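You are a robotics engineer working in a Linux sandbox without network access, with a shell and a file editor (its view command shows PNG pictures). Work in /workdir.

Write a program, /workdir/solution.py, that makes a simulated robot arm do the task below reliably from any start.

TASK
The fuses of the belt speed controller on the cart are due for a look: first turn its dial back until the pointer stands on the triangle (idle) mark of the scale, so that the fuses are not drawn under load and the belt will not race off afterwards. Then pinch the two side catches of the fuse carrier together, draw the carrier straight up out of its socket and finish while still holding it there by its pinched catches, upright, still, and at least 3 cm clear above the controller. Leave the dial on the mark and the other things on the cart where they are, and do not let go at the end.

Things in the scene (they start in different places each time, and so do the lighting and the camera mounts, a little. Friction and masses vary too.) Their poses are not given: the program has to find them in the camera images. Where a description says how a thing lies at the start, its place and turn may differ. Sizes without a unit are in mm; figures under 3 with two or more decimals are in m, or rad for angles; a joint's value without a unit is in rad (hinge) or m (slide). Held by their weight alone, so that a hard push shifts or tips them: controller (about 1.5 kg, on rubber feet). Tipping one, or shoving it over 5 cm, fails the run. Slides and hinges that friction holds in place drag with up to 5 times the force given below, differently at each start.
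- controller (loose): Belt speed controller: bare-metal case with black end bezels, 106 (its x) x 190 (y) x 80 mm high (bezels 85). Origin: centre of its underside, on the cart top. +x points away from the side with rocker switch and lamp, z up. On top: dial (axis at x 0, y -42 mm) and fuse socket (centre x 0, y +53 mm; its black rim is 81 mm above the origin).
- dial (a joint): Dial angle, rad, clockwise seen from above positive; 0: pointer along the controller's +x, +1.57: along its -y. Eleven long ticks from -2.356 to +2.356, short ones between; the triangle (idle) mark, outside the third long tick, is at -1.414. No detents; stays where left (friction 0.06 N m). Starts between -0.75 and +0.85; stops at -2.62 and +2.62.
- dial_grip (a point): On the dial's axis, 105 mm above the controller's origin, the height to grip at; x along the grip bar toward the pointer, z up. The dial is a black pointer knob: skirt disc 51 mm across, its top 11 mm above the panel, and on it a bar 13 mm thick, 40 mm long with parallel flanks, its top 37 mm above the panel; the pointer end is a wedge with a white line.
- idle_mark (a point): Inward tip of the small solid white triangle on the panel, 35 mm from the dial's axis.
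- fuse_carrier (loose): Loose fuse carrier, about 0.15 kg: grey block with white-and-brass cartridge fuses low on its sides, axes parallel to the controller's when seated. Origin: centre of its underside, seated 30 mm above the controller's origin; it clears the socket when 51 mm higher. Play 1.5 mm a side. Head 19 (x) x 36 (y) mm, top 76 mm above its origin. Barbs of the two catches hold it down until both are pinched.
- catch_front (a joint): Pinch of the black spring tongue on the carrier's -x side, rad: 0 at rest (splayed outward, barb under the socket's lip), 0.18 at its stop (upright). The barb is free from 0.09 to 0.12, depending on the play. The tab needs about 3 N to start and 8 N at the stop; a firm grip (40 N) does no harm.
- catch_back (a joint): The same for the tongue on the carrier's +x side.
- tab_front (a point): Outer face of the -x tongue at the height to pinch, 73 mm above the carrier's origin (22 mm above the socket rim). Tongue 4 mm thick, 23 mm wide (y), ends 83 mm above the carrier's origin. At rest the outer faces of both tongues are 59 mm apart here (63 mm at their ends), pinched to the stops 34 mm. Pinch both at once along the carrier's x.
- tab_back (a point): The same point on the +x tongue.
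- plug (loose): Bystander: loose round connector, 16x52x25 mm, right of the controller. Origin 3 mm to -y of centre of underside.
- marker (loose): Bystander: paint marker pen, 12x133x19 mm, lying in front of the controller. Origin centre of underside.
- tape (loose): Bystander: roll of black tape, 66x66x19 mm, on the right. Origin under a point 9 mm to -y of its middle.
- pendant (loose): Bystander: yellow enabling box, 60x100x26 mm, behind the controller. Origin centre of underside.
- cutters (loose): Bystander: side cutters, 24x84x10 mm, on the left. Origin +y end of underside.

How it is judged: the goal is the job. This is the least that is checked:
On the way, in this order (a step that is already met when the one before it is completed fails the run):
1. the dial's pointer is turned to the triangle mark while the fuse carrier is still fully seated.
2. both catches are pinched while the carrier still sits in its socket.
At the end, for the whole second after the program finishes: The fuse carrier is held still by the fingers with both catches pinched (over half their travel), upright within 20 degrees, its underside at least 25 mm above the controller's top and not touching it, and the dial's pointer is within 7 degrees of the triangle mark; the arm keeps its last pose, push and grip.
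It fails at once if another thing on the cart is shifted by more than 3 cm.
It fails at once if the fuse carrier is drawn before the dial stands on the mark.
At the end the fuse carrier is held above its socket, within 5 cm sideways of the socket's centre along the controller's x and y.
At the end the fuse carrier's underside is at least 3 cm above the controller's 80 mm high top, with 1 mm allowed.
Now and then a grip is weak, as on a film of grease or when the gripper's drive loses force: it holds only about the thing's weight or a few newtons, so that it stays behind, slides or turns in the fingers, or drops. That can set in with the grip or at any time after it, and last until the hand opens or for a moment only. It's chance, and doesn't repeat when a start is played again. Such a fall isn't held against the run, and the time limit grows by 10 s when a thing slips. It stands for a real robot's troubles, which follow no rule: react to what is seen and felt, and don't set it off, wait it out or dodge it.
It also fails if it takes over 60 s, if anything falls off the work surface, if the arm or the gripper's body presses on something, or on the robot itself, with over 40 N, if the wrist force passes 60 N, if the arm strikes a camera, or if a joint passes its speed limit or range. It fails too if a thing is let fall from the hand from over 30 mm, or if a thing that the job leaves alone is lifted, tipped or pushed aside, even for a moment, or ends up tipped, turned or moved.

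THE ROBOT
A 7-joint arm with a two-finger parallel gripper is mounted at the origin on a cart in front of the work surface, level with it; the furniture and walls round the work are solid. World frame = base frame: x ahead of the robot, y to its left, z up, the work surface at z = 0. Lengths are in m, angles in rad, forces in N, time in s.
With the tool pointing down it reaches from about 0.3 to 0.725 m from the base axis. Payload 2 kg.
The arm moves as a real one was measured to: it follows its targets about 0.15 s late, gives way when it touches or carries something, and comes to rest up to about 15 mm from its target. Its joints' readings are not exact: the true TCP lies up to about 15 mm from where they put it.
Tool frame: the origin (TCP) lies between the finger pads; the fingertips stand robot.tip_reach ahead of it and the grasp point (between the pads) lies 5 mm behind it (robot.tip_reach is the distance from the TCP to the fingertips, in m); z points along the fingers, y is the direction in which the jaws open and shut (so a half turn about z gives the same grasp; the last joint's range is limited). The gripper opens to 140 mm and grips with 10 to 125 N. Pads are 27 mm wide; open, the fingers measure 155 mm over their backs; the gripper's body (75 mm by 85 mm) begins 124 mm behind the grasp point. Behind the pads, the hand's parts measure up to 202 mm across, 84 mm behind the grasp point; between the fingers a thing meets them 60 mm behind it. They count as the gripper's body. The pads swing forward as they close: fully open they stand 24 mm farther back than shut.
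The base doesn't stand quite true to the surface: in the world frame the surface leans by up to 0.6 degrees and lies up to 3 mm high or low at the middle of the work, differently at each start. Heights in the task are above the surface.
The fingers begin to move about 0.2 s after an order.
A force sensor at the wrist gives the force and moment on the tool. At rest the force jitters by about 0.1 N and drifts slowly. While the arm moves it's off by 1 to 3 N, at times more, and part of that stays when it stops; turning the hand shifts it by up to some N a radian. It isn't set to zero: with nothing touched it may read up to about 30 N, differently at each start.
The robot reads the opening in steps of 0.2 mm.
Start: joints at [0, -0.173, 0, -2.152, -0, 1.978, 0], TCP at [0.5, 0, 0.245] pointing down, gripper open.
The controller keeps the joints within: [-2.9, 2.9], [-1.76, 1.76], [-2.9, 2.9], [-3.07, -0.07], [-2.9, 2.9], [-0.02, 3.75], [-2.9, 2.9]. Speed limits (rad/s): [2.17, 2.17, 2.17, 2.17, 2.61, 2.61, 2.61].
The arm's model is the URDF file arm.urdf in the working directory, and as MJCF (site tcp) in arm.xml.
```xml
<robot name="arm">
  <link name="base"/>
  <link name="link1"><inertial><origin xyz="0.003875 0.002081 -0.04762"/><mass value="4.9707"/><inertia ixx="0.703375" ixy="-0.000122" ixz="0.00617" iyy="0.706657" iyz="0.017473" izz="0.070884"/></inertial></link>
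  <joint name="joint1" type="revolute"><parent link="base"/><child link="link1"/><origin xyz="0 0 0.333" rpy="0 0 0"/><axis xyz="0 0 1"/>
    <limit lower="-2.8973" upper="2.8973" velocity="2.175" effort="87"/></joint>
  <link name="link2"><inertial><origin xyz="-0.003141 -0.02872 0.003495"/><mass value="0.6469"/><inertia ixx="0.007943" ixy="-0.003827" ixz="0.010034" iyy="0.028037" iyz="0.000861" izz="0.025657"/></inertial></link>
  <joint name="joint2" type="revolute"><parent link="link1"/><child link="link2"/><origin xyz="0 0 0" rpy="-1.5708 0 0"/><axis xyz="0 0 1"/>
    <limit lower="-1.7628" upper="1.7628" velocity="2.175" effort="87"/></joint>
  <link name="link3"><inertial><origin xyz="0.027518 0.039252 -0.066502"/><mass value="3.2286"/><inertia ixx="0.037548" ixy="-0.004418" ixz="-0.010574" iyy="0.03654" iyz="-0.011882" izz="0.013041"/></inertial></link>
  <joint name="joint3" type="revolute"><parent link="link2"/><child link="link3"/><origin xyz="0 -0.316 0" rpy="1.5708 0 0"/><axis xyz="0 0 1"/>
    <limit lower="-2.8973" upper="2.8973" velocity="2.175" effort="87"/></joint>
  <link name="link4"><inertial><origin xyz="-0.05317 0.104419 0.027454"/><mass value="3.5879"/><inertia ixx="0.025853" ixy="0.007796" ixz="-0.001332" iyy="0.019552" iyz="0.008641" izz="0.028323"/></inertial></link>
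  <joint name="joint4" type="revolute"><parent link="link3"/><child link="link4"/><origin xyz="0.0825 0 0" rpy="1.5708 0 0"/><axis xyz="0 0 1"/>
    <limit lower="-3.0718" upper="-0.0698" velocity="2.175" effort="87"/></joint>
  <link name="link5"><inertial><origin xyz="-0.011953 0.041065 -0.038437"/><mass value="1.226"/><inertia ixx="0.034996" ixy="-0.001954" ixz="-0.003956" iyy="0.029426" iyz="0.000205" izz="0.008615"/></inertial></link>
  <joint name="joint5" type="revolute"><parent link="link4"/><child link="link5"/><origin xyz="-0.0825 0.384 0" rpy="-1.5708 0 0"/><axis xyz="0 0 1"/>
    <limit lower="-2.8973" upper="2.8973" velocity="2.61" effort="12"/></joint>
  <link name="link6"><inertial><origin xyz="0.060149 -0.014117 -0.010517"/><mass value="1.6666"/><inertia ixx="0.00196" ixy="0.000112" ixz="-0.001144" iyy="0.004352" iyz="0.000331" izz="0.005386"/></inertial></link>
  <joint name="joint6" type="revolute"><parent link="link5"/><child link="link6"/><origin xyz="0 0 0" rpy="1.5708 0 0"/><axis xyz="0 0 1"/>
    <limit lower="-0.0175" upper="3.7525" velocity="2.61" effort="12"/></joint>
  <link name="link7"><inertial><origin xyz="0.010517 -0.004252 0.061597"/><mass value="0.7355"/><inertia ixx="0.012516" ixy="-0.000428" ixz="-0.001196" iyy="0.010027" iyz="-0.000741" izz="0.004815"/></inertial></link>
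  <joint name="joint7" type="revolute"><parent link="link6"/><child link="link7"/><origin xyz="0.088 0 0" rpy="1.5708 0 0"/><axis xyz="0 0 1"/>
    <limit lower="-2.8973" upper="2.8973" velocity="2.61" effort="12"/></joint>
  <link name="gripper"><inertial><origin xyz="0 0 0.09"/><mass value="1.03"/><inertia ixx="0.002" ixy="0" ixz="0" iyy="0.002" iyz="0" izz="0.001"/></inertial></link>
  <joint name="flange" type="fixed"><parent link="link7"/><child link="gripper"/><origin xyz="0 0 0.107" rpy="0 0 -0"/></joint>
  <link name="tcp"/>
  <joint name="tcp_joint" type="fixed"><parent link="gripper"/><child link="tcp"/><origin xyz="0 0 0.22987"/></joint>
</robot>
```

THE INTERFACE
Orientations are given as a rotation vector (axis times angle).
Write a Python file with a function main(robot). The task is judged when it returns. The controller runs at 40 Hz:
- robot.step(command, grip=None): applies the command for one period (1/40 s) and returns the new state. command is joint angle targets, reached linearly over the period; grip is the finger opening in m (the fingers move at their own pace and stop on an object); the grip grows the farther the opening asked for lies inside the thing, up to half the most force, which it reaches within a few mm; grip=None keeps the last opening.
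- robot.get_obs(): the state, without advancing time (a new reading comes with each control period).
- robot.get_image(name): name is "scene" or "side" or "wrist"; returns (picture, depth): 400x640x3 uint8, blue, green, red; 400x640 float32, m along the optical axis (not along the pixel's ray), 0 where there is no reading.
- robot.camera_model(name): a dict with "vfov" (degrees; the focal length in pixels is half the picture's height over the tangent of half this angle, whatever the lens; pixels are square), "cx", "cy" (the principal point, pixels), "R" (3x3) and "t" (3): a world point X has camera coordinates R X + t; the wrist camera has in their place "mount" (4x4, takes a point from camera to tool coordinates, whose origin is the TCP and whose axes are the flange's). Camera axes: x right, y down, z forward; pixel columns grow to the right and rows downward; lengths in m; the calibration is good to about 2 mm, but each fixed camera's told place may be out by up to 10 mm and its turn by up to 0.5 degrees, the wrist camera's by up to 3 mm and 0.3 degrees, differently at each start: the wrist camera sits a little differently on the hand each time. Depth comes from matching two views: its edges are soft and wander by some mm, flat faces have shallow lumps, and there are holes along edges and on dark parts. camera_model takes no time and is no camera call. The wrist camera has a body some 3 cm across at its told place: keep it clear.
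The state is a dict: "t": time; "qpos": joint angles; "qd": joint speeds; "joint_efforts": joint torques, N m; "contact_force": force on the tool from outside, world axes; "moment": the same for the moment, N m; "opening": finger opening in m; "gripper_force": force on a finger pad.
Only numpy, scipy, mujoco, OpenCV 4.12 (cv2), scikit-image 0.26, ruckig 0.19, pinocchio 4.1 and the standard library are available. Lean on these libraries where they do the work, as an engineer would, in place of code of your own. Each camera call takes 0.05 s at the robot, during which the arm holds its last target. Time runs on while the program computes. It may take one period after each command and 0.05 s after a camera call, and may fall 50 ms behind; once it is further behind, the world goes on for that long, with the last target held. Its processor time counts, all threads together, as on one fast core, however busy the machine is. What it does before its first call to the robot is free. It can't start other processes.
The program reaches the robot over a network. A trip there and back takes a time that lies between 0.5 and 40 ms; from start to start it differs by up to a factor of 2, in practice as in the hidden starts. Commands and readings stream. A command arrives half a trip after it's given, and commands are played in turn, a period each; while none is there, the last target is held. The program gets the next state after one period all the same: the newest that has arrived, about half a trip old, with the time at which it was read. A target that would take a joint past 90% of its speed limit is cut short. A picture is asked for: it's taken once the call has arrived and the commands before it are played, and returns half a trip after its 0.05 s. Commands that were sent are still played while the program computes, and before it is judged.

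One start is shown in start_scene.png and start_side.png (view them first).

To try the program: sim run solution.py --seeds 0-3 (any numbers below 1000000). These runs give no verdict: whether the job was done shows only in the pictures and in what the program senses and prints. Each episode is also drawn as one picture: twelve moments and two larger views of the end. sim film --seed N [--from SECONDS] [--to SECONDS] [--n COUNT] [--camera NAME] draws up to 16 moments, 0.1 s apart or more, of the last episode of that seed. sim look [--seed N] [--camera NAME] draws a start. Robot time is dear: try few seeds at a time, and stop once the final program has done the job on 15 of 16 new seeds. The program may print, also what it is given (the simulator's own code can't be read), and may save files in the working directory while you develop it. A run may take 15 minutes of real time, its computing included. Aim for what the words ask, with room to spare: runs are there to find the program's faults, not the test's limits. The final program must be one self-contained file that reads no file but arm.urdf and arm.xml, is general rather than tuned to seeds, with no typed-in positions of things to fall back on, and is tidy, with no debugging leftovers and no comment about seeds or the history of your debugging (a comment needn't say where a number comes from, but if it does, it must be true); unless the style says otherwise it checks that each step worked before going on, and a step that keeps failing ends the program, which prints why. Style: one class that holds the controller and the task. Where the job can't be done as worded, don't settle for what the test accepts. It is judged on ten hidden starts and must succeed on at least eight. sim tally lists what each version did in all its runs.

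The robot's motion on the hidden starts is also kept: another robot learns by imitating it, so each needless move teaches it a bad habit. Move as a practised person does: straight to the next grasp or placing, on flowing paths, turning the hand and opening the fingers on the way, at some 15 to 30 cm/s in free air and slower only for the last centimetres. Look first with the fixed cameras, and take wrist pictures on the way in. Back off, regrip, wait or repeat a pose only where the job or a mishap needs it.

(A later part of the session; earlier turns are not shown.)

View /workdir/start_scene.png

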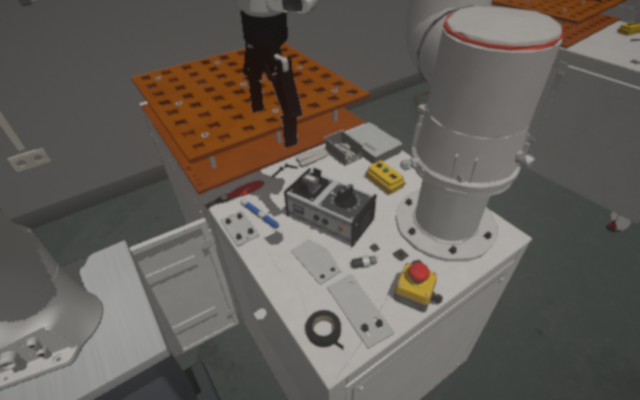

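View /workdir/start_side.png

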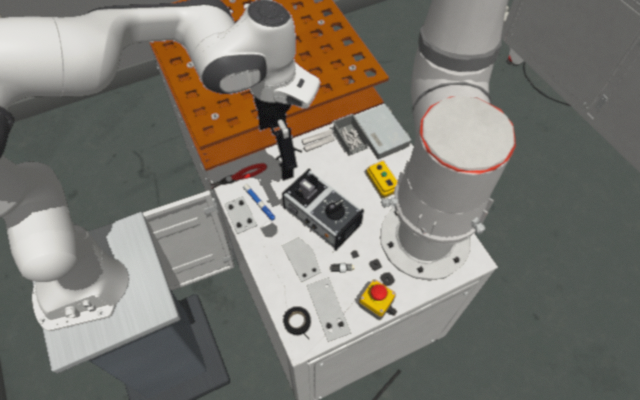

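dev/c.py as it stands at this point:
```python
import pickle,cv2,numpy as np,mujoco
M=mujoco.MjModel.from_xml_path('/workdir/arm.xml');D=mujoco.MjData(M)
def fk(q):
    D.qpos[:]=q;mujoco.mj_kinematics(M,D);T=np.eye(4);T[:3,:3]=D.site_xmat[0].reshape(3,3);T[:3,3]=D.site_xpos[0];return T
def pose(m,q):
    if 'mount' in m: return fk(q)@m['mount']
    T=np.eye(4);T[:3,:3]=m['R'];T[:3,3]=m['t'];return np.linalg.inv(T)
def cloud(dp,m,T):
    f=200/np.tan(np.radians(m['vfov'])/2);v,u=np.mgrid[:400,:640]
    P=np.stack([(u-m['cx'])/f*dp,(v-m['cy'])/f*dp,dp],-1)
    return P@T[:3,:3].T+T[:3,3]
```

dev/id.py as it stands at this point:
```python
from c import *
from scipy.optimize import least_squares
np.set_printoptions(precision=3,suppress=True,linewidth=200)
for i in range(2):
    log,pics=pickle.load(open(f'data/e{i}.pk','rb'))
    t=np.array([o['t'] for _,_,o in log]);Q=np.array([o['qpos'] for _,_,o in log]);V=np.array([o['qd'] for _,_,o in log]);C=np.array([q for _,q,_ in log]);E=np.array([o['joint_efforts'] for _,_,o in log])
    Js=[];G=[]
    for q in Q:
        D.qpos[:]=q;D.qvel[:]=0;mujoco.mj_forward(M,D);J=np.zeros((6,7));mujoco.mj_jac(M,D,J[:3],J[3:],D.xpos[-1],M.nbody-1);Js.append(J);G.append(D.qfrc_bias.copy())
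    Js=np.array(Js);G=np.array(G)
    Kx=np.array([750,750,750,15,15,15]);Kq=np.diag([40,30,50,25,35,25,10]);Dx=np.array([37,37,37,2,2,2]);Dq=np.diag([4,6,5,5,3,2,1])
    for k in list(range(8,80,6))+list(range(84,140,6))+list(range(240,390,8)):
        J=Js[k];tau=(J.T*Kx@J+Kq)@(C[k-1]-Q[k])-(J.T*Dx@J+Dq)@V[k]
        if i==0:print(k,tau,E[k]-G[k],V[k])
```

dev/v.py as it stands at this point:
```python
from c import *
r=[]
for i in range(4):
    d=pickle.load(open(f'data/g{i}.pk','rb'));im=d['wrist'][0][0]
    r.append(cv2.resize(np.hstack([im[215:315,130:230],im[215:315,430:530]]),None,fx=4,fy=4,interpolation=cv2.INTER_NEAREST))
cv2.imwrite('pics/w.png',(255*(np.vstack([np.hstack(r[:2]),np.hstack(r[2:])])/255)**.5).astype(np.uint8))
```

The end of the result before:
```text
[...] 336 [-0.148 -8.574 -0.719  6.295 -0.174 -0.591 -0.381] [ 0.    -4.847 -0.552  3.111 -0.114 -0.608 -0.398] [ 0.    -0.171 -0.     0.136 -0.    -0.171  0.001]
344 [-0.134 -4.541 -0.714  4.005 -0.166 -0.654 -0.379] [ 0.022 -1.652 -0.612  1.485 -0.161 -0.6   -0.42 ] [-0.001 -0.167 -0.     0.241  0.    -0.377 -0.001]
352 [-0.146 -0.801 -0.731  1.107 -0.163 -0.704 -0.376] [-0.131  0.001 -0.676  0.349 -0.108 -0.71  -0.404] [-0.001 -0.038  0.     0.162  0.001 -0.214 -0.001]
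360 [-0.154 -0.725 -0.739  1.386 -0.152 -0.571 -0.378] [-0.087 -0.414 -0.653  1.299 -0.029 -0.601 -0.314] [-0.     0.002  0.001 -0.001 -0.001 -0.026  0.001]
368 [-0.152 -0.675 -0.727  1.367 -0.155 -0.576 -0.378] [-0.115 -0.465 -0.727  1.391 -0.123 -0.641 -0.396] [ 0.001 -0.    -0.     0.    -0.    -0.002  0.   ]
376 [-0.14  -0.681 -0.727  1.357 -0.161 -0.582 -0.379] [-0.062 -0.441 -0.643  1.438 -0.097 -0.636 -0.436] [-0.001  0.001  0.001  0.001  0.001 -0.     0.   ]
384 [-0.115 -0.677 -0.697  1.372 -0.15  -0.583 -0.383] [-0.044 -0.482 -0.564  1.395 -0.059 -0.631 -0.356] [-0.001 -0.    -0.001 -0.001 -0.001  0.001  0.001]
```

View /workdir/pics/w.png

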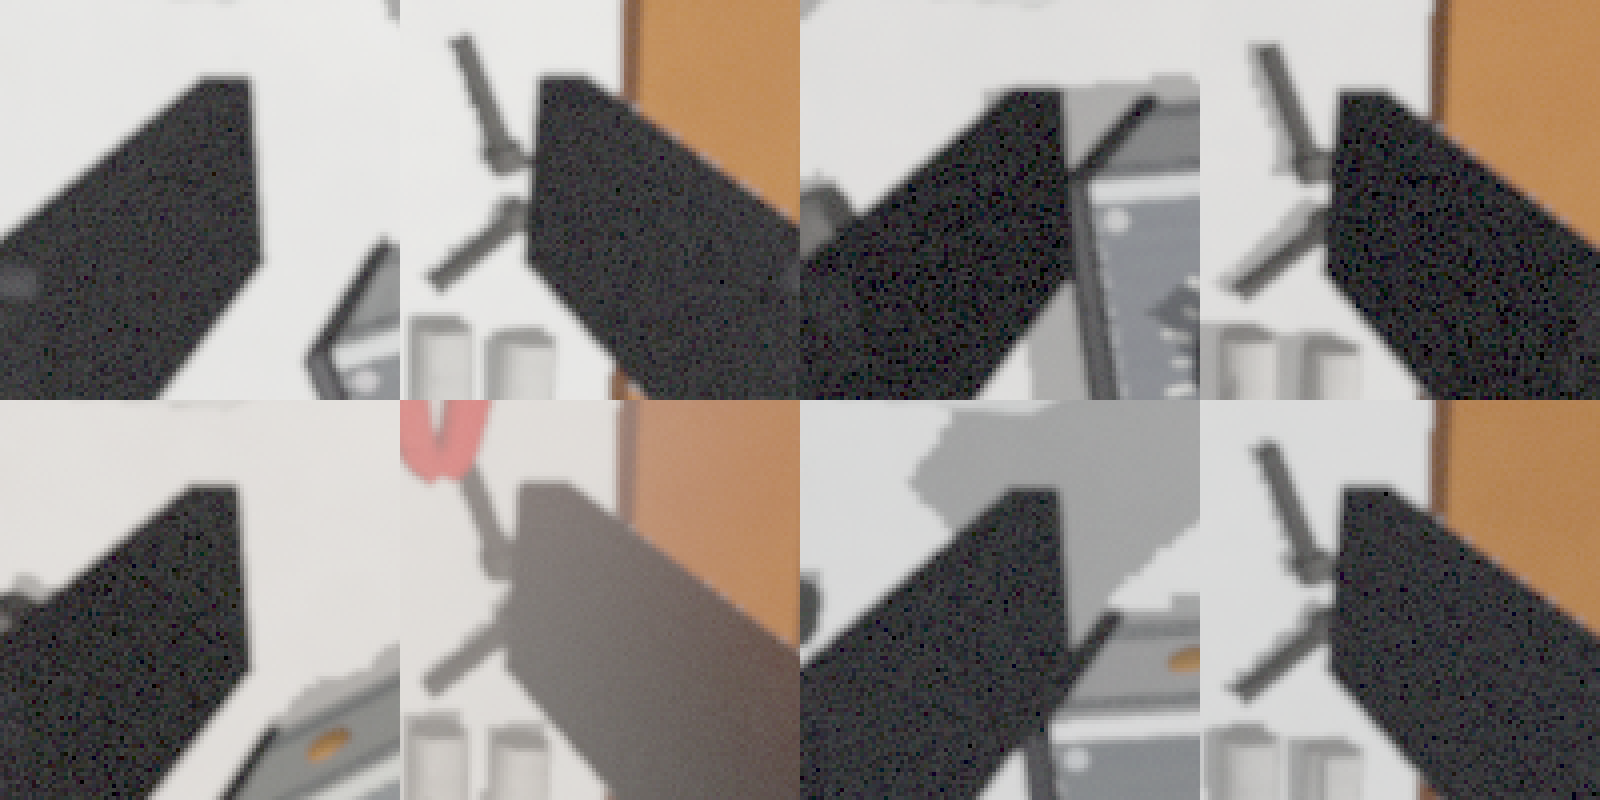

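```bash
cd /workdir; cat > dev/fit.py <<'E'
from c import *
from scipy.optimize import least_squares
np.set_printoptions(precision=3,suppress=True,linewidth=200)
for i in range(2):
    log,pics=pickle.load(open(f'data/e{i}.pk','rb'))
    t=np.array([o['t'] for _,_,o in log]);Q=np.array([o['qpos'] for _,_,o in log]);V=np.array([o['qd'] for _,_,o in log]);C=np.array([q for _,q,_ in log]);E=np.array([o['joint_efforts'] for _,_,o in log])
    Js=[];G=[];I=[]
    A=np.gradient(V,t,axis=0)
    for q,v,a in zip(Q,V,A):
        D.qpos[:]=q;D.qvel[:]=v;mujoco.mj_forward(M,D);J=np.zeros((6,7));mujoco.mj_jac(M,D,J[:3],J[3:],D.xpos[-1],M.nbody-1);Js.append(J);G.append(D.qfrc_bias.copy());r=np.zeros(7);mujoco.mj_mulM(M,D,r,a);I.append(r)
    Js=np.array(Js);G=np.array(G);I=np.array(I)
    def res(p):
        Cd=np.stack([np.interp(t-p[0],t,C[:,j]) for j in range(7)],1)
        Kx=np.repeat(p[1:3],3);Dx=np.repeat(p[3:5],3)
        e=Cd-Q
        tau=np.einsum('nij,ni->nj',Js,Kx*np.einsum('nij,nj->ni',Js,e)-Dx*np.einsum('nij,nj->ni',Js,V))+p[5:12]*e-p[12:19]*V
        return (tau-(E-G)).ravel()
    r=least_squares(res,np.r_[.04,750,15,37,2,40,30,50,25,35,25,10,4,6,5,5,3,2,1],x_scale='jac');print(r.x,r.fun.std())
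    F=E-G-I
    for j in range(7):
        for sg in (1,-1):
            k=V[:,j]*sg>.02
            if k.sum()>3: print(j+1,sg,k.sum(),np.polyfit(V[k,j],F[k,j],1),np.median(F[k,j]).round(2))
E
python dev/fit.py
cat > dev/tips.py <<'E'
from c import *
ims=[pickle.load(open(f'data/g{i}.pk','rb'))['wrist'] for i in range(4)]
for (im,dp),m in ims:
    f=200/np.tan(np.radians(m['vfov'])/2);Ti=np.linalg.inv(m['mount']);g=cv2.cvtColor(im,cv2.COLOR_BGR2GRAY).astype('f')
    def samp(P):
        C=P@Ti[:3,:3].T+Ti[:3,3];return cv2.remap(g,(C[...,0]/C[...,2]*f+m['cx']).astype('f'),(C[...,1]/C[...,2]*f+m['cy']).astype('f'),cv2.INTER_LINEAR)
    off=np.arange(-.007,.007,.00025);out=[]
    for s in (1,-1):
        a,b=np.meshgrid(off,np.linspace(-.008,.008,12));p=np.median(samp(np.stack([b,s*(.07-a),0*a-.01],-1)),0);d=np.gradient(p);w=np.maximum(d-.5*d.max(),0);u=(w@off)/w.sum()
        a,b=np.meshgrid(off,np.linspace(.0015,.005,6));p=np.median(samp(np.stack([-.0135-a,s*(.07-u+b),0*a-.01],-1)),0);d=np.gradient(p);w=np.maximum(d-.5*d.max(),0);v=(w@off)/w.sum()
        a,b=np.meshgrid(off,np.linspace(.0015,.005,6))
        out+=[s*(.07-u),-.0135-v]
    out=np.array(out)*1000;print(out.round(2),'mid',(out[0]+out[2])/2,'sep',out[0]-out[2])
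E
python dev/tips.py
```

```text
[    0.066   690.93     15.189    34.172     2.036    37.095    28.969    56.359    24.338 -4979.016    23.282     8.414     6.37      6.795     5.592     5.191    -7.722     1.939     1.089] 0.09476938093476507
1 1 27 [1.034 0.879] 1.07
1 -1 29 [ 0.463 -1.163] -1.24
2 1 54 [-0.044  1.025] 1.02
2 -1 60 [ 0.083 -2.601] -2.6
3 1 15 [-3.114  1.196] 1.08
3 -1 10 [ 3.103 -0.886] -0.97
4 1 69 [-0.049  1.84 ] 1.85
4 -1 50 [-0.188  0.164] 0.21
6 1 61 [-0.287  1.08 ] 1.06
6 -1 45 [-0.276 -0.659] -0.61
7 -1 127 [ 0.05  -0.373] -0.4
[   0.073  762.198    8.618   37.364    1.188   46.895   31.631   50.341   21.017 1218.475   28.951   14.933    6.987    7.079    5.867    4.92    -3.122    2.418    1.772] 0.08840743496221978
1 1 28 [0.898 0.636] 0.81
1 -1 29 [ 0.623 -1.353] -1.45
2 1 53 [-0.084  0.794] 0.76
2 -1 40 [ 2.759 -2.63 ] -2.89
3 1 16 [-3.007  0.99 ] 0.85
3 -1 10 [-1.71 -1.24] -1.21
4 1 68 [0.035 1.757] 1.79
4 -1 33 [2.113 0.259] 0.14
6 1 30 [-0.129  1.053] 1.03
6 -1 44 [-0.17  -0.681] -0.65
7 -1 97 [ 0.055 -0.374] -0.4
[ 70.79 -12.46 -71.25 -12.64] mid -0.23274588080199976 sep 142.03735944786067
[ 67.5  -11.06 -68.92 -10.71] mid -0.7120612835743714 sep 136.42244763491613
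[ 72.51 -11.41 -64.74  -6.58] mid 3.887127646571159 sep 137.2491534612575
[ 69.79 -11.01 -70.22 -11.29] mid -0.21741553843997963 sep 140.00576347447375
```

```bash
cd /workdir; cat > solution.py <<'E'
"""Turn the speed controller's dial to idle, then pinch and draw its fuse carrier.

The fixed cameras find the controller roughly. The wrist camera then registers
the marks on its top (ticks, triangle, screws), and every target is placed in
the controller's frame. Motion is a sum of overlapping minimum-jerk strokes.

A hand pose is six numbers: the TCP's place, two small tilts, and a yaw.
"""
from collections import deque

import cv2
import mujoco
import numpy as np
from scipy.spatial.transform import Rotation

DT = 1 / 40

# The controller, in its own frame.
CASE_SIZE = (0.106, 0.190)
PANEL_Z = 0.080
DIAL = np.array([0.0, -0.042])
BAR_TOP_Z = 0.117
BAR_WIDTH = 0.013
IDLE_ANGLE = -1.414
SOCKET = np.array([0.0, 0.053])
HEAD_HEIGHT = 0.076                 # carrier's underside to the top of its head
SEATED_HEAD_Z = 0.030 + HEAD_HEIGHT
PINCHED_WIDTH = 0.034

# The grasps. Heights are those of the fingertips.
HOVER = 0.036                       # last look from this far above a grasp
DIAL_TIP_Z = 0.097
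DIAL_OPENING = 0.044
DIAL_CLEAR_OPENING = 0.062          # clears the bar at any angle
DIAL_TOLERANCE = np.radians(3)
PINCH_DEPTH = 0.016                 # below the top of the carrier's head
CARRIER_OPENING = 0.084
CLEARANCE = 0.042                   # of the drawn carrier above the panel
LEAST_CLEARANCE = 0.035
SQUEEZE = 0.005                     # opening asked for inside the thing held
ATTEMPTS = 4

# The arm's servo, identified from logs of free motion: a spring and damper at
# the flange and in each joint, dry friction, an uncompensated load, a delay.
FLANGE_STIFFNESS = np.repeat([750.0, 15.0], 3)
FLANGE_DAMPING = np.repeat([37.0, 2.0], 3)
JOINT_STIFFNESS = np.diag([40.0, 30, 50, 25, 35, 25, 10])
JOINT_DAMPING = np.diag([6.0, 6.5, 5.5, 5, 3, 2, 1])
JOINT_FRICTION = np.array([0.9, 1.5, 0.8, 0.7, 0.4, 0.8, 0.38])
JOINT_LOAD = np.array([0.0, -0.9, 0, 1.0, 0, 0.2, 0])
SERVO_DELAY = 0.065
TRIM_RATE = 2.5                     # 1/s, integral action on the joint error
IK_JOINTS = [0, 1, 3, 4, 5, 6]      # joint 3 stays put


class FuseTask:
    """Arm control, perception and the task's steps."""

    def __init__(self, robot):
        self.robot = robot
        self.model = mujoco.MjModel.from_xml_path("arm.xml")
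        self.data = mujoco.MjData(self.model)
        self.marks, self.template = self.panel_model()

        self.obs = robot.get_obs()
        self.cameras = {n: robot.camera_model(n) for n in ("scene", "side", "wrist")}
        self.mount = np.array(self.cameras["wrist"]["mount"])
        self.frame = None           # controller to world
        self.dial_angle = None
        self.half_turn = 0.0        # 0 or pi: which of two equal grasps is used

        self.q_ref = np.array(self.obs["qpos"])
        self.qd_ref = np.zeros(7)
        self.sliding = np.zeros(7)  # the way each joint last moved, -1 to 1
        self.trim = np.zeros(7)
        self.trimming = True
        self.history = deque([(self.obs["t"], self.q_ref)], maxlen=8)
        self.goal = self.pose_of(self.tcp(self.q_ref))
        self.strokes = []
        self.clock = 0.0
        self.grip = None
        self.force = np.array(self.obs["contact_force"])

    # ------------------------------------------------------------ kinematics

    def tcp(self, q):
        self.data.qpos[:] = q
        mujoco.mj_kinematics(self.model, self.data)
        return self.rigid(self.data.site_xmat[0].reshape(3, 3), self.data.site_xpos[0])

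    @staticmethod
    def rigid(rotation, place):
        T = np.eye(4)
        T[:3, :3], T[:3, 3] = rotation, place
        return T

    @staticmethod
    def apply(T, points):
        return points @ T[:3, :3].T + T[:3, 3]

    @staticmethod
    def wrap(angle):
        return (angle + np.pi) % (2 * np.pi) - np.pi

    @staticmethod
    def tilted_turn(tilt, yaw):
        return (Rotation.from_rotvec([*tilt, 0]) * Rotation.from_rotvec([0, 0, yaw])).as_matrix()

    def pose_of(self, T):
        """Hand pose of a frame; its z axis may point up or down."""
        up = T[:3, 2] * np.sign(T[2, 2])
        tilt = [-up[1], up[0]]
        x = self.tilted_turn(tilt, 0).T @ T[:3, 0]
        return np.array([*T[:3, 3], *tilt, np.arctan2(x[1], x[0])])

    def jacobian(self, point):
        J = np.zeros((6, 7))
        mujoco.mj_comPos(self.model, self.data)
        mujoco.mj_jac(self.model, self.data, J[:3], J[3:], point, self.model.nbody - 1)
        return J

    def solve_ik(self, pose):
        rotation = self.tilted_turn(pose[3:5], pose[5]) * [1, -1, -1]
        q = self.q_ref.copy()
        for _ in range(2):
            T = self.tcp(q)
            error = np.r_[pose[:3] - T[:3, 3], cv2.Rodrigues(rotation @ T[:3, :3].T)[0].ravel()]
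            q[IK_JOINTS] += np.linalg.solve(self.jacobian(T[:3, 3].copy())[:, IK_JOINTS], error)
        if np.any(q < self.model.jnt_range[:, 0] + 0.05) or np.any(q > self.model.jnt_range[:, 1] - 0.05):
            raise RuntimeError("the next pose is out of the arm's range")
        return q

    def hand_pose(self, xy, tip_z, yaw):
        """Pose square to the panel, from a place and yaw in the controller's frame."""
        pose = self.pose_of(self.frame)
        pose[:3] = self.apply(self.frame, np.array([*xy, tip_z + self.robot.tip_reach]))
        pose[5] = self.wrap(pose[5] + self.half_turn) + yaw
        return pose

    # ---------------------------------------------------------------- motion

    def stroke(self, change, duration, delay=0.0):
        """Add a minimum-jerk change of pose to whatever motion is under way."""
        self.strokes.append((self.clock + delay, duration, change))
        self.goal = self.goal + change

    def stroke_to(self, pose, least_time, delay=0.0):
        change = pose - self.goal
        self.stroke(change, self.duration(change, least_time), delay)

    @staticmethod
    def duration(change, least_time):
        """Time for a stroke that peaks at no more than 0.28 m/s and 1.8 rad/s."""
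        return max(least_time, 1.875 * np.linalg.norm(change[:3]) / 0.28, 1.875 * abs(change[5]) / 1.8)

    def reference(self):
        pose = self.goal.copy()
        for start, duration, change in self.strokes:
            s = min(max((self.clock - start) / duration, 0.0), 1.0)
            pose -= change * (1 - s ** 3 * (10 - 15 * s + 6 * s * s))
        return pose

    def time_left(self):
        return max((start + duration for start, duration, _ in self.strokes), default=0.0) - self.clock

    def halt(self):
        """Drop the strokes under way and brake smoothly."""
        self.goal, self.strokes = self.reference(), []

    def tick(self):
        """One period: lead the reference by the spring stretch that its motion needs."""
        self.clock += DT
        q = self.solve_ik(self.reference())
        move = q - self.q_ref
        qdd = (move / DT - self.qd_ref) * 0.5 / DT
        self.q_ref, self.qd_ref = q, self.qd_ref + qdd * DT
        self.sliding += (np.sign(move) - self.sliding) * (1 - np.exp(-np.abs(move) / 0.0015))

        J = self.jacobian(self.data.xpos[-1].copy())
        stiffness = J.T * FLANGE_STIFFNESS @ J + JOINT_STIFFNESS
        damping = J.T * FLANGE_DAMPING @ J + JOINT_DAMPING
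        inertial = np.zeros(7)
        mujoco.mj_crb(self.model, self.data)
        mujoco.mj_mulM(self.model, self.data, inertial, np.clip(qdd, -4, 4))
        torque = inertial + damping @ self.qd_ref + JOINT_FRICTION * self.sliding
        torque += JOINT_LOAD * min(self.clock / 0.3, 1.0)

        self.obs = self.robot.step(q + np.linalg.solve(stiffness, torque) + self.trim, self.grip)
        self.force += 0.5 * (self.obs["contact_force"] - self.force)
        self.history.append((self.obs["t"], q))
        if self.trimming:
            times, refs = zip(*self.history)
            due = [np.interp(self.obs["t"] - SERVO_DELAY, times, r) for r in np.transpose(refs)]
            self.trim += TRIM_RATE * DT * np.clip(due - self.obs["qpos"], -0.01, 0.01)

    def follow(self, until=0.0, abort=None):
        """Play the strokes until `until` seconds remain; False if `abort()` stopped them."""
        while self.time_left() > until + 1e-6:
            self.tick()
            if abort is not None and abort():
                self.halt()
                return False
        return True

    def wait_for(self, condition, timeout):
        for _ in range(round(timeout / DT)):
            if condition():
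                return True
            self.tick()
        return condition()

    def pushed(self, limit):
        """A test of whether the wrist force has changed by `limit` since now."""
        before = self.force.copy()
        return lambda: np.linalg.norm(self.force - before) > limit

    def close_on(self, width):
        """Close the fingers; True once they press on something of that width."""
        self.grip = width - SQUEEZE
        openings = deque(maxlen=4)

        def holding():
            self.trimming &= self.obs["gripper_force"] < 1
            openings.append(self.obs["opening"])
            return (len(openings) == 4 and np.ptp(openings) < 0.0005
                    and abs(openings[-1] - width) < 0.0025 and self.obs["gripper_force"] > 15)

        return self.wait_for(holding, 1.5)

    def release(self, opening):
        """Open the fingers and return as soon as they are clear of what they held."""
        clear = min(self.obs["opening"] + 0.006, opening - 0.002)
        self.grip = opening
        if not self.wait_for(lambda: self.obs["opening"] > clear, 1.5):
            raise RuntimeError("the fingers do not open")
        self.trimming = True

    # ------------------------------------------------------------ perception

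    def intrinsics(self, name):
        camera = self.cameras[name]
        f = 200 / np.tan(np.radians(camera["vfov"]) / 2)
        return np.array([[f, 0, camera["cx"]], [0, f, camera["cy"]], [0, 0, 1]])

    def cloud(self, name, depth, stride):
        """The depth picture's points, in camera coordinates."""
        K = self.intrinsics(name)
        v, u = np.nonzero(depth[::stride, ::stride])
        v, u = v * stride, u * stride
        z = depth[v, u]
        return np.column_stack([(u - K[0, 2]) / K[0, 0] * z, (v - K[1, 2]) / K[1, 1] * z, z])

    def sample(self, image, to_camera, points):
        """The wrist picture's values at a 2-D array of points."""
        p = self.apply(to_camera, points) @ self.intrinsics("wrist").T
        pixels = (p[..., :2] / p[..., 2:]).astype(np.float32)
        return cv2.remap(image, pixels, None, cv2.INTER_LINEAR, borderMode=cv2.BORDER_REPLICATE)

    def rectify(self, image, to_camera, corner, z, step, shape):
        """The wrist picture on a level grid at height z: rows along x, columns along y."""
        grid = np.array([[0, step, corner[0]], [step, 0, corner[1]], [0, 0, z], [0, 0, 1]])
        return cv2.warpPerspective(image, self.intrinsics("wrist") @ to_camera[:3] @ grid, shape[::-1],
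                                   flags=cv2.INTER_LINEAR | cv2.WARP_INVERSE_MAP, borderMode=cv2.BORDER_REPLICATE)

    @staticmethod
    def bright_marks(gray, size):
        """Contrast of small bright things, taken in logarithms so that shadows cancel."""
        smooth = cv2.GaussianBlur(np.log(gray + 15), (0, 0), 0.8)
        return cv2.morphologyEx(smooth, cv2.MORPH_TOPHAT, np.ones((size, size), np.uint8))

    @staticmethod
    def panel_model():
        """Centres of the panel's white marks, and a picture of them at 1 mm a pixel."""
        marks = []
        picture = np.zeros((1000, 1800), np.uint8)

        def draw(outline):
            marks.append(np.mean(outline, axis=0))
            cv2.fillConvexPoly(picture, np.int32(np.round(outline[:, ::-1] * 1e4 + [904.5, 504.5])), 255)

        def on_scale(angle, outline):
            c, s = np.cos(angle), np.sin(angle)
            return DIAL + np.array(outline) @ [[c, -s], [s, c]] / 1000

        for i, angle in enumerate(np.linspace(-2.356, 2.356, 21)):
            end = 31 if i % 2 else 34
            draw(on_scale(angle, [(27.5, -1), (end, -1), (end, 1), (27.5, 1)]))
        draw(on_scale(IDLE_ANGLE, [(35, 0), (42, -4), (42, 4)]))
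        turn = np.linspace(0, 2 * np.pi, 12, endpoint=False)
        screw = 0.003 * np.column_stack([np.cos(turn), np.sin(turn)])
        for signs in np.array([(1, 1), (1, -1), (-1, 1), (-1, -1)]):
            draw(DIAL + signs * (0.0405, 0.0405) + screw)
            draw(SOCKET + signs * (0.037, 0.029) + screw)
        picture = cv2.resize(picture, (180, 100), interpolation=cv2.INTER_AREA) / np.float32(255)
        return np.array(marks), cv2.GaussianBlur(picture, (0, 0), 1) - cv2.GaussianBlur(picture, (0, 0), 3)

    def find_case(self):
        """Rough frame of the controller: a free-standing top of its size and height."""
        cell, low, size = 0.005, np.array([0.25, -0.45]), (130, 180)
        evidence = np.zeros(size, np.float32)
        for name in ("scene", "side"):
            camera = self.cameras[name]
            points = (self.cloud(name, self.robot.get_image(name)[1], 1) - camera["t"]) @ camera["R"]
            index = ((points[:, :2] - low) // cell).astype(int)
            inside = np.all((index >= 0) & (index < size), axis=1)
            index, z = index[inside], points[inside, 2]
            z = z - np.median(z[np.abs(z) < 0.03])
            for chosen, weight in ((np.abs(z - PANEL_Z) < 0.012, 1), (np.abs(z) < 0.03, -1)):
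                seen = np.zeros(size, np.float32)
                seen[tuple(index[chosen].T)] = weight
                evidence += seen
        x, y = np.mgrid[-25:26, -25:26] * cell
        best = (-np.inf,)
        for yaw in np.radians(np.arange(-90, 90, 3)):
            outside = np.maximum(np.abs(x * np.cos(yaw) + y * np.sin(yaw)) - CASE_SIZE[0] / 2,
                                 np.abs(y * np.cos(yaw) - x * np.sin(yaw)) - CASE_SIZE[1] / 2)
            top, around = outside < 0, (outside > 0.003) & (outside < 0.02)
            score = cv2.filter2D(evidence, -1, np.float32(top / top.sum() - 0.5 * around / around.sum()))
            _, peak, _, (column, row) = cv2.minMaxLoc(score)
            best = max(best, (peak, yaw, row, column))
        peak, yaw, row, column = best
        if peak < 0.6:
            raise RuntimeError("the fixed cameras do not show the controller")
        return self.rigid(self.tilted_turn((0, 0), yaw), [*(low + (np.array([row, column]) + 0.5) * cell), 0])

    def wrist_picture(self):
        """Grey picture, depth points, and the hand's frame at the moment of exposure."""
        before = self.obs
        picture, depth = self.robot.get_image("wrist")
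        self.obs = self.robot.get_obs()
        share = max(0.0, 1 - 0.05 / max(self.obs["t"] - before["t"], 0.05))
        q = before["qpos"] + share * (self.obs["qpos"] - before["qpos"])
        gray = cv2.cvtColor(picture, cv2.COLOR_BGR2GRAY).astype(np.float32)
        return gray, self.cloud("wrist", depth, 2), self.tcp(q)

    def calibrate_mount(self, gray):
        """Shift the wrist camera's mount so that the open fingertips appear where they are."""
        to_camera = np.linalg.inv(self.mount)
        half, tip, front = self.obs["opening"] / 2, self.robot.tip_reach - 0.024, -0.0125
        reach = np.arange(-0.006, 0.007, 0.00025)

        def edge(x, y):
            """Where lines running out of a finger leave it. Dark things beyond only delay that."""
            lines = cv2.blur(self.sample(gray, to_camera, np.stack([x, y, np.full_like(x, tip)], -1)), (3, 3))
            slope = np.gradient(lines, axis=1)
            found = [reach[first + np.argmax(row[first:first + 8])]
                     for row, first in zip(slope, np.argmax(slope > 2.5, axis=1)) if first]
            return np.percentile(found, 35) if len(found) > len(lines) / 2 else np.nan

        corners = []
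        for side in (1, -1):
            out, along = np.meshgrid(reach, np.linspace(-0.007, 0.007, 28))
            y = half - edge(along, side * (half - out))
            out, along = np.meshgrid(reach, np.linspace(0.0012, 0.0045, 8))
            corners.append((front - edge(front - out, side * (np.nan_to_num(y) + along)), side * y, tip))
        corners = np.array(corners)
        camera = self.mount[:3, 3]
        seen = (corners.mean(axis=0) - camera) * 2 * half / (corners[0, 1] - corners[1, 1])
        shift = np.array([front, 0, tip]) - seen - camera
        if np.all(np.abs(shift) < 0.005):
            self.mount[:3, 3] += shift

    def level_frame(self, frame, points):
        """Lay the frame's panel on the plane that the world points show there, or None."""
        p = self.apply(np.linalg.inv(frame), points)
        p = p[np.all(np.abs(p - [0, 0, PANEL_Z]) < [CASE_SIZE[0] / 2, CASE_SIZE[1] / 2, 0.03], axis=1)]
        if len(p) < 300:
            return None
        A = np.column_stack([p[:, :2], np.ones(len(p))])
        plane = np.array([0, 0, np.median(p[:, 2])])
        for band in (0.005, 0.003, 0.002, 0.0015):
            near = np.abs(A @ plane - p[:, 2]) < band
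            plane = np.linalg.lstsq(A[near], p[near, 2], rcond=None)[0]
        return frame @ self.rigid(self.tilted_turn((plane[1], -plane[0]), 0), [0, 0, plane[2] - PANEL_Z])

    def match_panel(self, gray, camera, frame, yaws, reach):
        """Move the frame within its plane to where the marks match best; `reach` in mm."""
        best = (-np.inf, None)
        for yaw in yaws:
            turned = frame @ self.rigid(self.tilted_turn((0, 0), yaw), 0)
            view = self.rectify(gray, np.linalg.solve(camera, turned), (-0.05 - reach / 1000, -0.09 - reach / 1000),
                                PANEL_Z, 0.001, (100 + 2 * reach, 180 + 2 * reach))
            score = cv2.matchTemplate(np.minimum(self.bright_marks(view, 9), 0.4), self.template, cv2.TM_CCORR)
            _, peak, _, (column, row) = cv2.minMaxLoc(score)
            if peak > best[0]:
                best = (peak, turned @ self.rigid(np.eye(3), np.array([row - reach, column - reach, 0]) / 1000))
        return best[1]

    def fit_marks(self, gray, camera, frame):
        """Refine a nearly right frame on the centres of the single marks, or None."""
        corner, step = np.array([-0.055, -0.095]), 0.0005
        view = self.rectify(gray, np.linalg.solve(camera, frame), corner, PANEL_Z, step, (220, 380))
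        contrast = self.bright_marks(view, 17)
        strong = (contrast > 0.08) & (contrast > 0.5 * cv2.dilate(contrast, np.ones((7, 7), np.uint8)))
        _, _, stats, centres = cv2.connectedComponentsWithStats(np.uint8(strong))
        centres = corner + step * centres[(stats[:, 4] > 12) & (stats[:, 4] < 200), ::-1]
        if len(centres) < 12:
            return None
        distance = np.linalg.norm(self.marks[:, None] - centres, axis=2)
        paired = distance.min(axis=1) < 0.003
        if paired.sum() < 12:
            return None
        fit, agree = cv2.estimateAffinePartial2D(self.marks[paired] * 1000, centres[distance.argmin(axis=1)[paired]] * 1000,
                                                 ransacReprojThreshold=0.8)
        if fit is None or agree.sum() < 12:
            return None
        self.dbg = (int(agree.sum()), round(np.hypot(fit[0, 0], fit[1, 0]), 4))
        return frame @ self.rigid(self.tilted_turn((0, 0), np.arctan2(fit[1, 0], fit[0, 0])), [*fit[:, 2] / 1000, 0])

    def read_dial(self, gray, camera):
        """Dial angle from the white line on top of the bar, or None."""
        step, n = 0.0005, 64
        view = self.rectify(gray, np.linalg.solve(camera, self.frame), DIAL - n * step, BAR_TOP_Z, step, (2 * n + 1,) * 2)
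        contrast = self.bright_marks(view, 11)

        def along_ray(angle, radius, across):
            x = radius * np.cos(angle) + across * np.sin(angle)
            y = across * np.cos(angle) - radius * np.sin(angle)
            return cv2.remap(contrast, np.float32(n + y / step), np.float32(n + x / step), cv2.INTER_LINEAR)

        angles, radii = np.radians(np.arange(-180, 180, 2.0)), np.linspace(0.005, 0.021, 24)
        score = np.percentile(along_ray(angles[:, None], radii, 0), 20, axis=1)
        if score.max() < 0.12:
            return None
        angle, across = angles[score.argmax()], np.linspace(-0.0025, 0.0025, 21)
        strip = along_ray(angle, radii[:, None], across)
        strip = np.maximum(strip - 0.5 * strip.max(axis=1, keepdims=True), 0) + 1e-9
        middle = strip @ across / strip.sum(axis=1)
        self.dbg += (round(middle.mean() * 1000, 2), round(float(score.max()), 2))
        return angle - np.arctan(np.polyfit(radii, middle, 1)[0])

    def survey(self, picture, rough=False):
        """Update the controller's frame and dial angle from a wrist picture; True if both show."""
        gray, points, hand = picture
        camera = hand @ self.mount
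        points = self.apply(camera, points)
        frame = self.level_frame(self.frame, points)
        if frame is None:
            return False
        if rough:
            yaws = np.radians(np.arange(-10, 11, 2))
            frame = self.match_panel(gray, camera, frame, np.r_[yaws, yaws + np.pi], 35)
        else:
            frame = self.match_panel(gray, camera, frame, np.radians([-2, 0, 2]), 14)
        frame = self.level_frame(frame, points)
        frame = None if frame is None else self.fit_marks(gray, camera, frame)
        if frame is None:
            return False
        self.frame = frame
        self.dial_angle = self.read_dial(gray, camera)
        return self.dial_angle is not None

    def find_head(self, picture):
        """Middle of the top of the carrier's head in the controller's frame, or None."""
        _, points, hand = picture
        points = self.apply(self.mount, points)
        on_hand = (points[:, 2] < self.robot.tip_reach + 0.01) & (np.abs(points[:, 1]) > self.obs["opening"] / 2 - 0.006)
        p = self.apply(np.linalg.solve(self.frame, hand), points[~on_hand])
        p = p[np.all(np.abs(p[:, :2] - SOCKET) < [0.014, 0.026], axis=1) & (p[:, 2] > PANEL_Z + 0.012)]
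        middle = p[np.all(np.abs(p[:, :2] - SOCKET) < [0.006, 0.012], axis=1), 2]
        if len(middle) < 30:
            return None
        z = np.median(middle)
        top = p[np.abs(p[:, 2] - z) < 0.003]
        return np.array([*np.percentile(top[:, :2], [5, 95], axis=0).mean(axis=0), z])

    # ------------------------------------------------------------------ task

    def look_around(self):
        self.frame = self.find_case()
        picture = self.wrist_picture()
        self.calibrate_mount(picture[0])
        self.survey(picture, rough=True)
        self.half_turn = 0.0 if self.frame[0, 0] > -0.3 else np.pi

    def look_from(self, hover):
        """Finish the move under way with a wrist picture; `hover()` is the pose to look from."""
        for attempt in range(ATTEMPTS):
            self.follow(until=0.1 if attempt == 0 else -0.1)
            picture = self.wrist_picture()
            if self.survey(picture) or self.survey(picture, rough=True):
                miss = hover() - self.goal
                if np.linalg.norm(miss[:3]) < 0.015 and abs(miss[5]) < 0.2:
                    return picture
                self.stroke_to(hover(), 0.5)
            else:
                self.stroke_to(hover() + [0, 0, 0.025 * (attempt + 1), 0, 0, 0], 0.6)
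        raise RuntimeError("the wrist camera cannot make out the dial and its scale")

    def descend(self, hover, grasp, width):
        """Line up while starting down, and close the fingers on arrival; True if they hold."""
        self.stroke_to(hover, 0.45)
        self.stroke_to(grasp, 0.8)
        if not self.follow(until=0.15, abort=self.pushed(10)):
            print("the fingers met something on the way down")
            return False
        return self.close_on(width)

    def dial_pose(self, above=0.0):
        return self.hand_pose(DIAL, DIAL_TIP_Z + above, -(self.dial_angle or 0.0))

    def carrier_pose(self, head, above=0.0):
        return self.hand_pose(head[:2], head[2] - PINCH_DEPTH + above, np.pi / 2)

    def rise_and_cross(self, pose):
        """Arc up out of a grasp and over to a hover pose."""
        up = self.frame[:3, 2]
        self.stroke(np.r_[up * (up @ (pose - self.goal)[:3]), 0, 0, 0], 0.6)
        self.stroke_to(pose, 0.85, delay=0.2)

    def turn_dial(self):
        """From the way in to the dial: grip the bar, turn it to idle, let go; True if it held."""
        self.look_from(lambda: self.dial_pose(HOVER))
        held = self.descend(self.dial_pose(HOVER), self.dial_pose(), BAR_WIDTH)
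        if held:
            width, jammed = self.obs["opening"], self.pushed(25)
            self.stroke_to(self.hand_pose(DIAL, DIAL_TIP_Z, -IDLE_ANGLE), 0.6)
            held = self.follow(until=-0.1, abort=lambda: self.obs["opening"] > width + 0.003 or jammed())
        self.release(DIAL_OPENING if held else DIAL_CLEAR_OPENING)
        return held

    def set_dial_to_idle(self):
        """Ends hovering over the carrier, with the picture that shows the dial on its mark."""
        seated = np.array([*SOCKET, SEATED_HEAD_Z])
        self.grip = DIAL_OPENING
        self.stroke_to(self.dial_pose(HOVER), 1.0)
        for _ in range(ATTEMPTS):
            if self.turn_dial():
                self.grip = CARRIER_OPENING
                self.rise_and_cross(self.carrier_pose(seated, HOVER))
                picture = self.look_from(lambda: self.carrier_pose(seated, HOVER))
                miss = self.dial_angle - IDLE_ANGLE
                print(f"the pointer is {np.degrees(miss):+.1f} degrees from the idle mark")
                if abs(miss) < DIAL_TOLERANCE:
                    return picture
                self.grip = DIAL_OPENING
            else:
                print("the grip on the dial did not hold")
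                self.dial_angle = self.hand_pose(DIAL, 0, 0)[5] - self.goal[5]
            self.rise_and_cross(self.dial_pose(HOVER))
        raise RuntimeError("the dial could not be set to the idle mark")

    def draw_carrier(self, picture):
        head = self.find_head(picture)
        print("head", head)
        head = np.array([*SOCKET, SEATED_HEAD_Z])
        if not self.descend(self.carrier_pose(head, HOVER), self.carrier_pose(head), PINCHED_WIDTH):
            raise RuntimeError("no pinch")
        lift = PANEL_Z + CLEARANCE + HEAD_HEIGHT - head[2]
        self.stroke_to(self.carrier_pose(head, lift), 1.3)
        self.follow(until=-0.2, abort=self.pushed(15))
        picture = self.wrist_picture()
        print(self.survey(picture), self.dial_angle, self.find_head(picture), self.obs["opening"], self.obs["gripper_force"])

    def run(self):
        try:
            self.look_around()
            self.draw_carrier(self.set_dial_to_idle())
        except RuntimeError as reason:
            print(f"stopped: {reason}")


def main(robot):
    FuseTask(robot).run()
E
cat > dev/off.py <<'E'
import sys,time;sys.path.insert(0,'/workdir')
from c import *
import solution as S
np.set_printoptions(precision=4,suppress=True,linewidth=200)
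class Fake:
    tip_reach=.014
    def __init__(s,pics): s.p=pics;s.i=0
    def get_obs(s): return s.p[max(s.i-1,0)][4]
    def camera_model(s,n): return [p[2] for p in s.p if p[0]==n][0]
    def get_image(s,n): s.i+=1;assert s.p[s.i-1][0]==n;return s.p[s.i-1][1]
sets=[pickle.load(open(f'data/e{i}.pk','rb'))[1] for i in range(2)]
for i in range(4):
    d=pickle.load(open(f'data/g{i}.pk','rb'));sets.append([(n,*d[n],d['obs'],d['obs']) for n in('scene','side','wrist')])
for pics in sets:
    r=Fake(pics);t=S.FuseTask(r);t0=time.time();t.frame=t.find_case();print('case',t.pose_of(t.frame),time.time()-t0)
    for j in range(2,len(pics)):
        t.obs=pics[j][4];t0=time.time();p=t.wrist_picture()
        if j==2: t.calibrate_mount(p[0]);print('mount',(t.mount-pics[2][2]['mount'])[:3,3]*1000)
        t.dbg=();ok=t.survey(p,j==2);h=t.find_head(p);print(j,ok,t.pose_of(t.frame),t.dial_angle,t.dbg,h,round(time.time()-t0,3))
E
python dev/off.py
```

```text
case [ 0.6275 -0.0325  0.     -0.      0.      0.4712] 1.1124303340911865
mount [-0.2584 -2.0219  2.1223]
2 True [ 0.6363 -0.0432  0.007  -0.0264 -0.0091  0.4704] -0.5041289230652688 (17, np.float64(1.004), np.float64(0.18), 0.88) [-0.0021  0.0541  0.1055] 0.317
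3 True [ 0.6296 -0.05    0.003  -0.0296 -0.0089  0.4702] -0.4992300791474414 (20, np.float64(1.0035), np.float64(-0.03), 0.66) [-0.0012  0.0513  0.1055] 0.057
4 True [ 0.6293 -0.0478  0.0031 -0.026  -0.0101  0.4719] -0.5003864279502038 (21, np.float64(1.0044), np.float64(-0.06), 0.88) [-0.001   0.0515  0.1054] 0.069
5 True [ 0.6271 -0.0475  0.0031 -0.027  -0.0076  0.4759] -0.49005665136323695 (15, np.float64(1.0051), np.float64(-0.45), 0.78) [0.0004 0.0507 0.1055] 0.07
6 True [ 0.6331 -0.044   0.0056 -0.0233 -0.0095  0.4743] -0.49351323061762326 (28, np.float64(1.0047), np.float64(-0.05), 0.95) [0.0007 0.052  0.1057] 0.054
7 True [ 0.634  -0.0485  0.0058 -0.0276 -0.0108  0.4687] -0.4900795692836753 (26, np.float64(1.0038), np.float64(-0.07), 0.83) [0.0005 0.0519 0.1057] 0.057
case [ 0.6275 -0.0275  0.     -0.      0.      0.    ] 0.9558248519897461
mount [-0.6507  1.0609  2.4716]
2 True [ 0.64   -0.0411  0.0121 -0.0221 -0.0192  0.052 ] 0.3819128970128526 (24, np.float64(1.0001), np.float64(-0.05), 0.85) [-0.0015  0.0524  0.1055] 0.294
3 True [ 0.634  -0.0483  0.0078 -0.027  -0.0158  0.0513] 0.3551778465968181 (21, np.float64(0.9998), np.float64(-0.04), 0.89) [-0.0011  0.0514  0.1056] 0.058
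4 True [ 0.634  -0.046   0.0077 -0.0239 -0.0192  0.0527] 0.35086753173905755 (17, np.float64(0.9998), np.float64(0.09), 0.98) [-0.001   0.0512  0.1053] 0.073
5 True [ 0.6333 -0.0446  0.0078 -0.0224 -0.0202  0.0557] 0.3579290373360059 (17, np.float64(0.9989), np.float64(-0.17), 0.29) [0.0008 0.0511 0.1056] 0.067
6 True [ 0.6397 -0.0427  0.0104 -0.018  -0.0213  0.0534] 0.3492843901824378 (27, np.float64(1.0004), np.float64(0.07), 1.19) [0.0006 0.0516 0.1057] 0.073
7 True [ 0.6408 -0.0471  0.011  -0.0219 -0.0221  0.0481] 0.35084138060197173 (28, np.float64(0.999), np.float64(0.11), 1.1) [0.0003 0.0519 0.1058] 0.07
case [ 0.6225 -0.0025  0.     -0.      0.      0.2618] 0.8062455654144287
mount [1.128  0.1743 3.5123]
2 True [ 0.6294 -0.0139  0.0046 -0.023  -0.0305  0.3054] -0.7167551940032323 (21, np.float64(1.0044), np.float64(0.1), 0.86) [-0.0023  0.0532  0.1055] 0.336
case [ 0.5975 -0.0075  0.     -0.      0.      0.    ] 0.8193447589874268
mount [-1.2071  0.9641  1.4198]
2 True [ 0.6039 -0.0295  0.0072 -0.0157 -0.0208  0.0813] -0.5921034025477542 (23, np.float64(1.0003), np.float64(-0.17), 0.96) [-0.0016  0.0527  0.1056] 0.28
case [ 0.6275 -0.0325  0.     -0.      0.      0.4712] 0.7796111106872559
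mount [-0.2584 -2.0219  2.1223]
2 True [ 0.6363 -0.0432  0.007  -0.0264 -0.009   0.4703] -0.5040539769191852 (17, np.float64(1.004), np.float64(0.18), 0.88) [-0.0021  0.0541  0.1055] 0.327
case [ 0.6275 -0.0275  0.     -0.      0.      0.    ] 0.7820239067077637
mount [-0.6507  1.0609  2.4716]
2 True [ 0.64   -0.0411  0.0121 -0.0221 -0.0192  0.052 ] 0.3818457224743457 (24, np.float64(1.0002), np.float64(-0.05), 0.85) [-0.0015  0.0524  0.1055] 0.259
```

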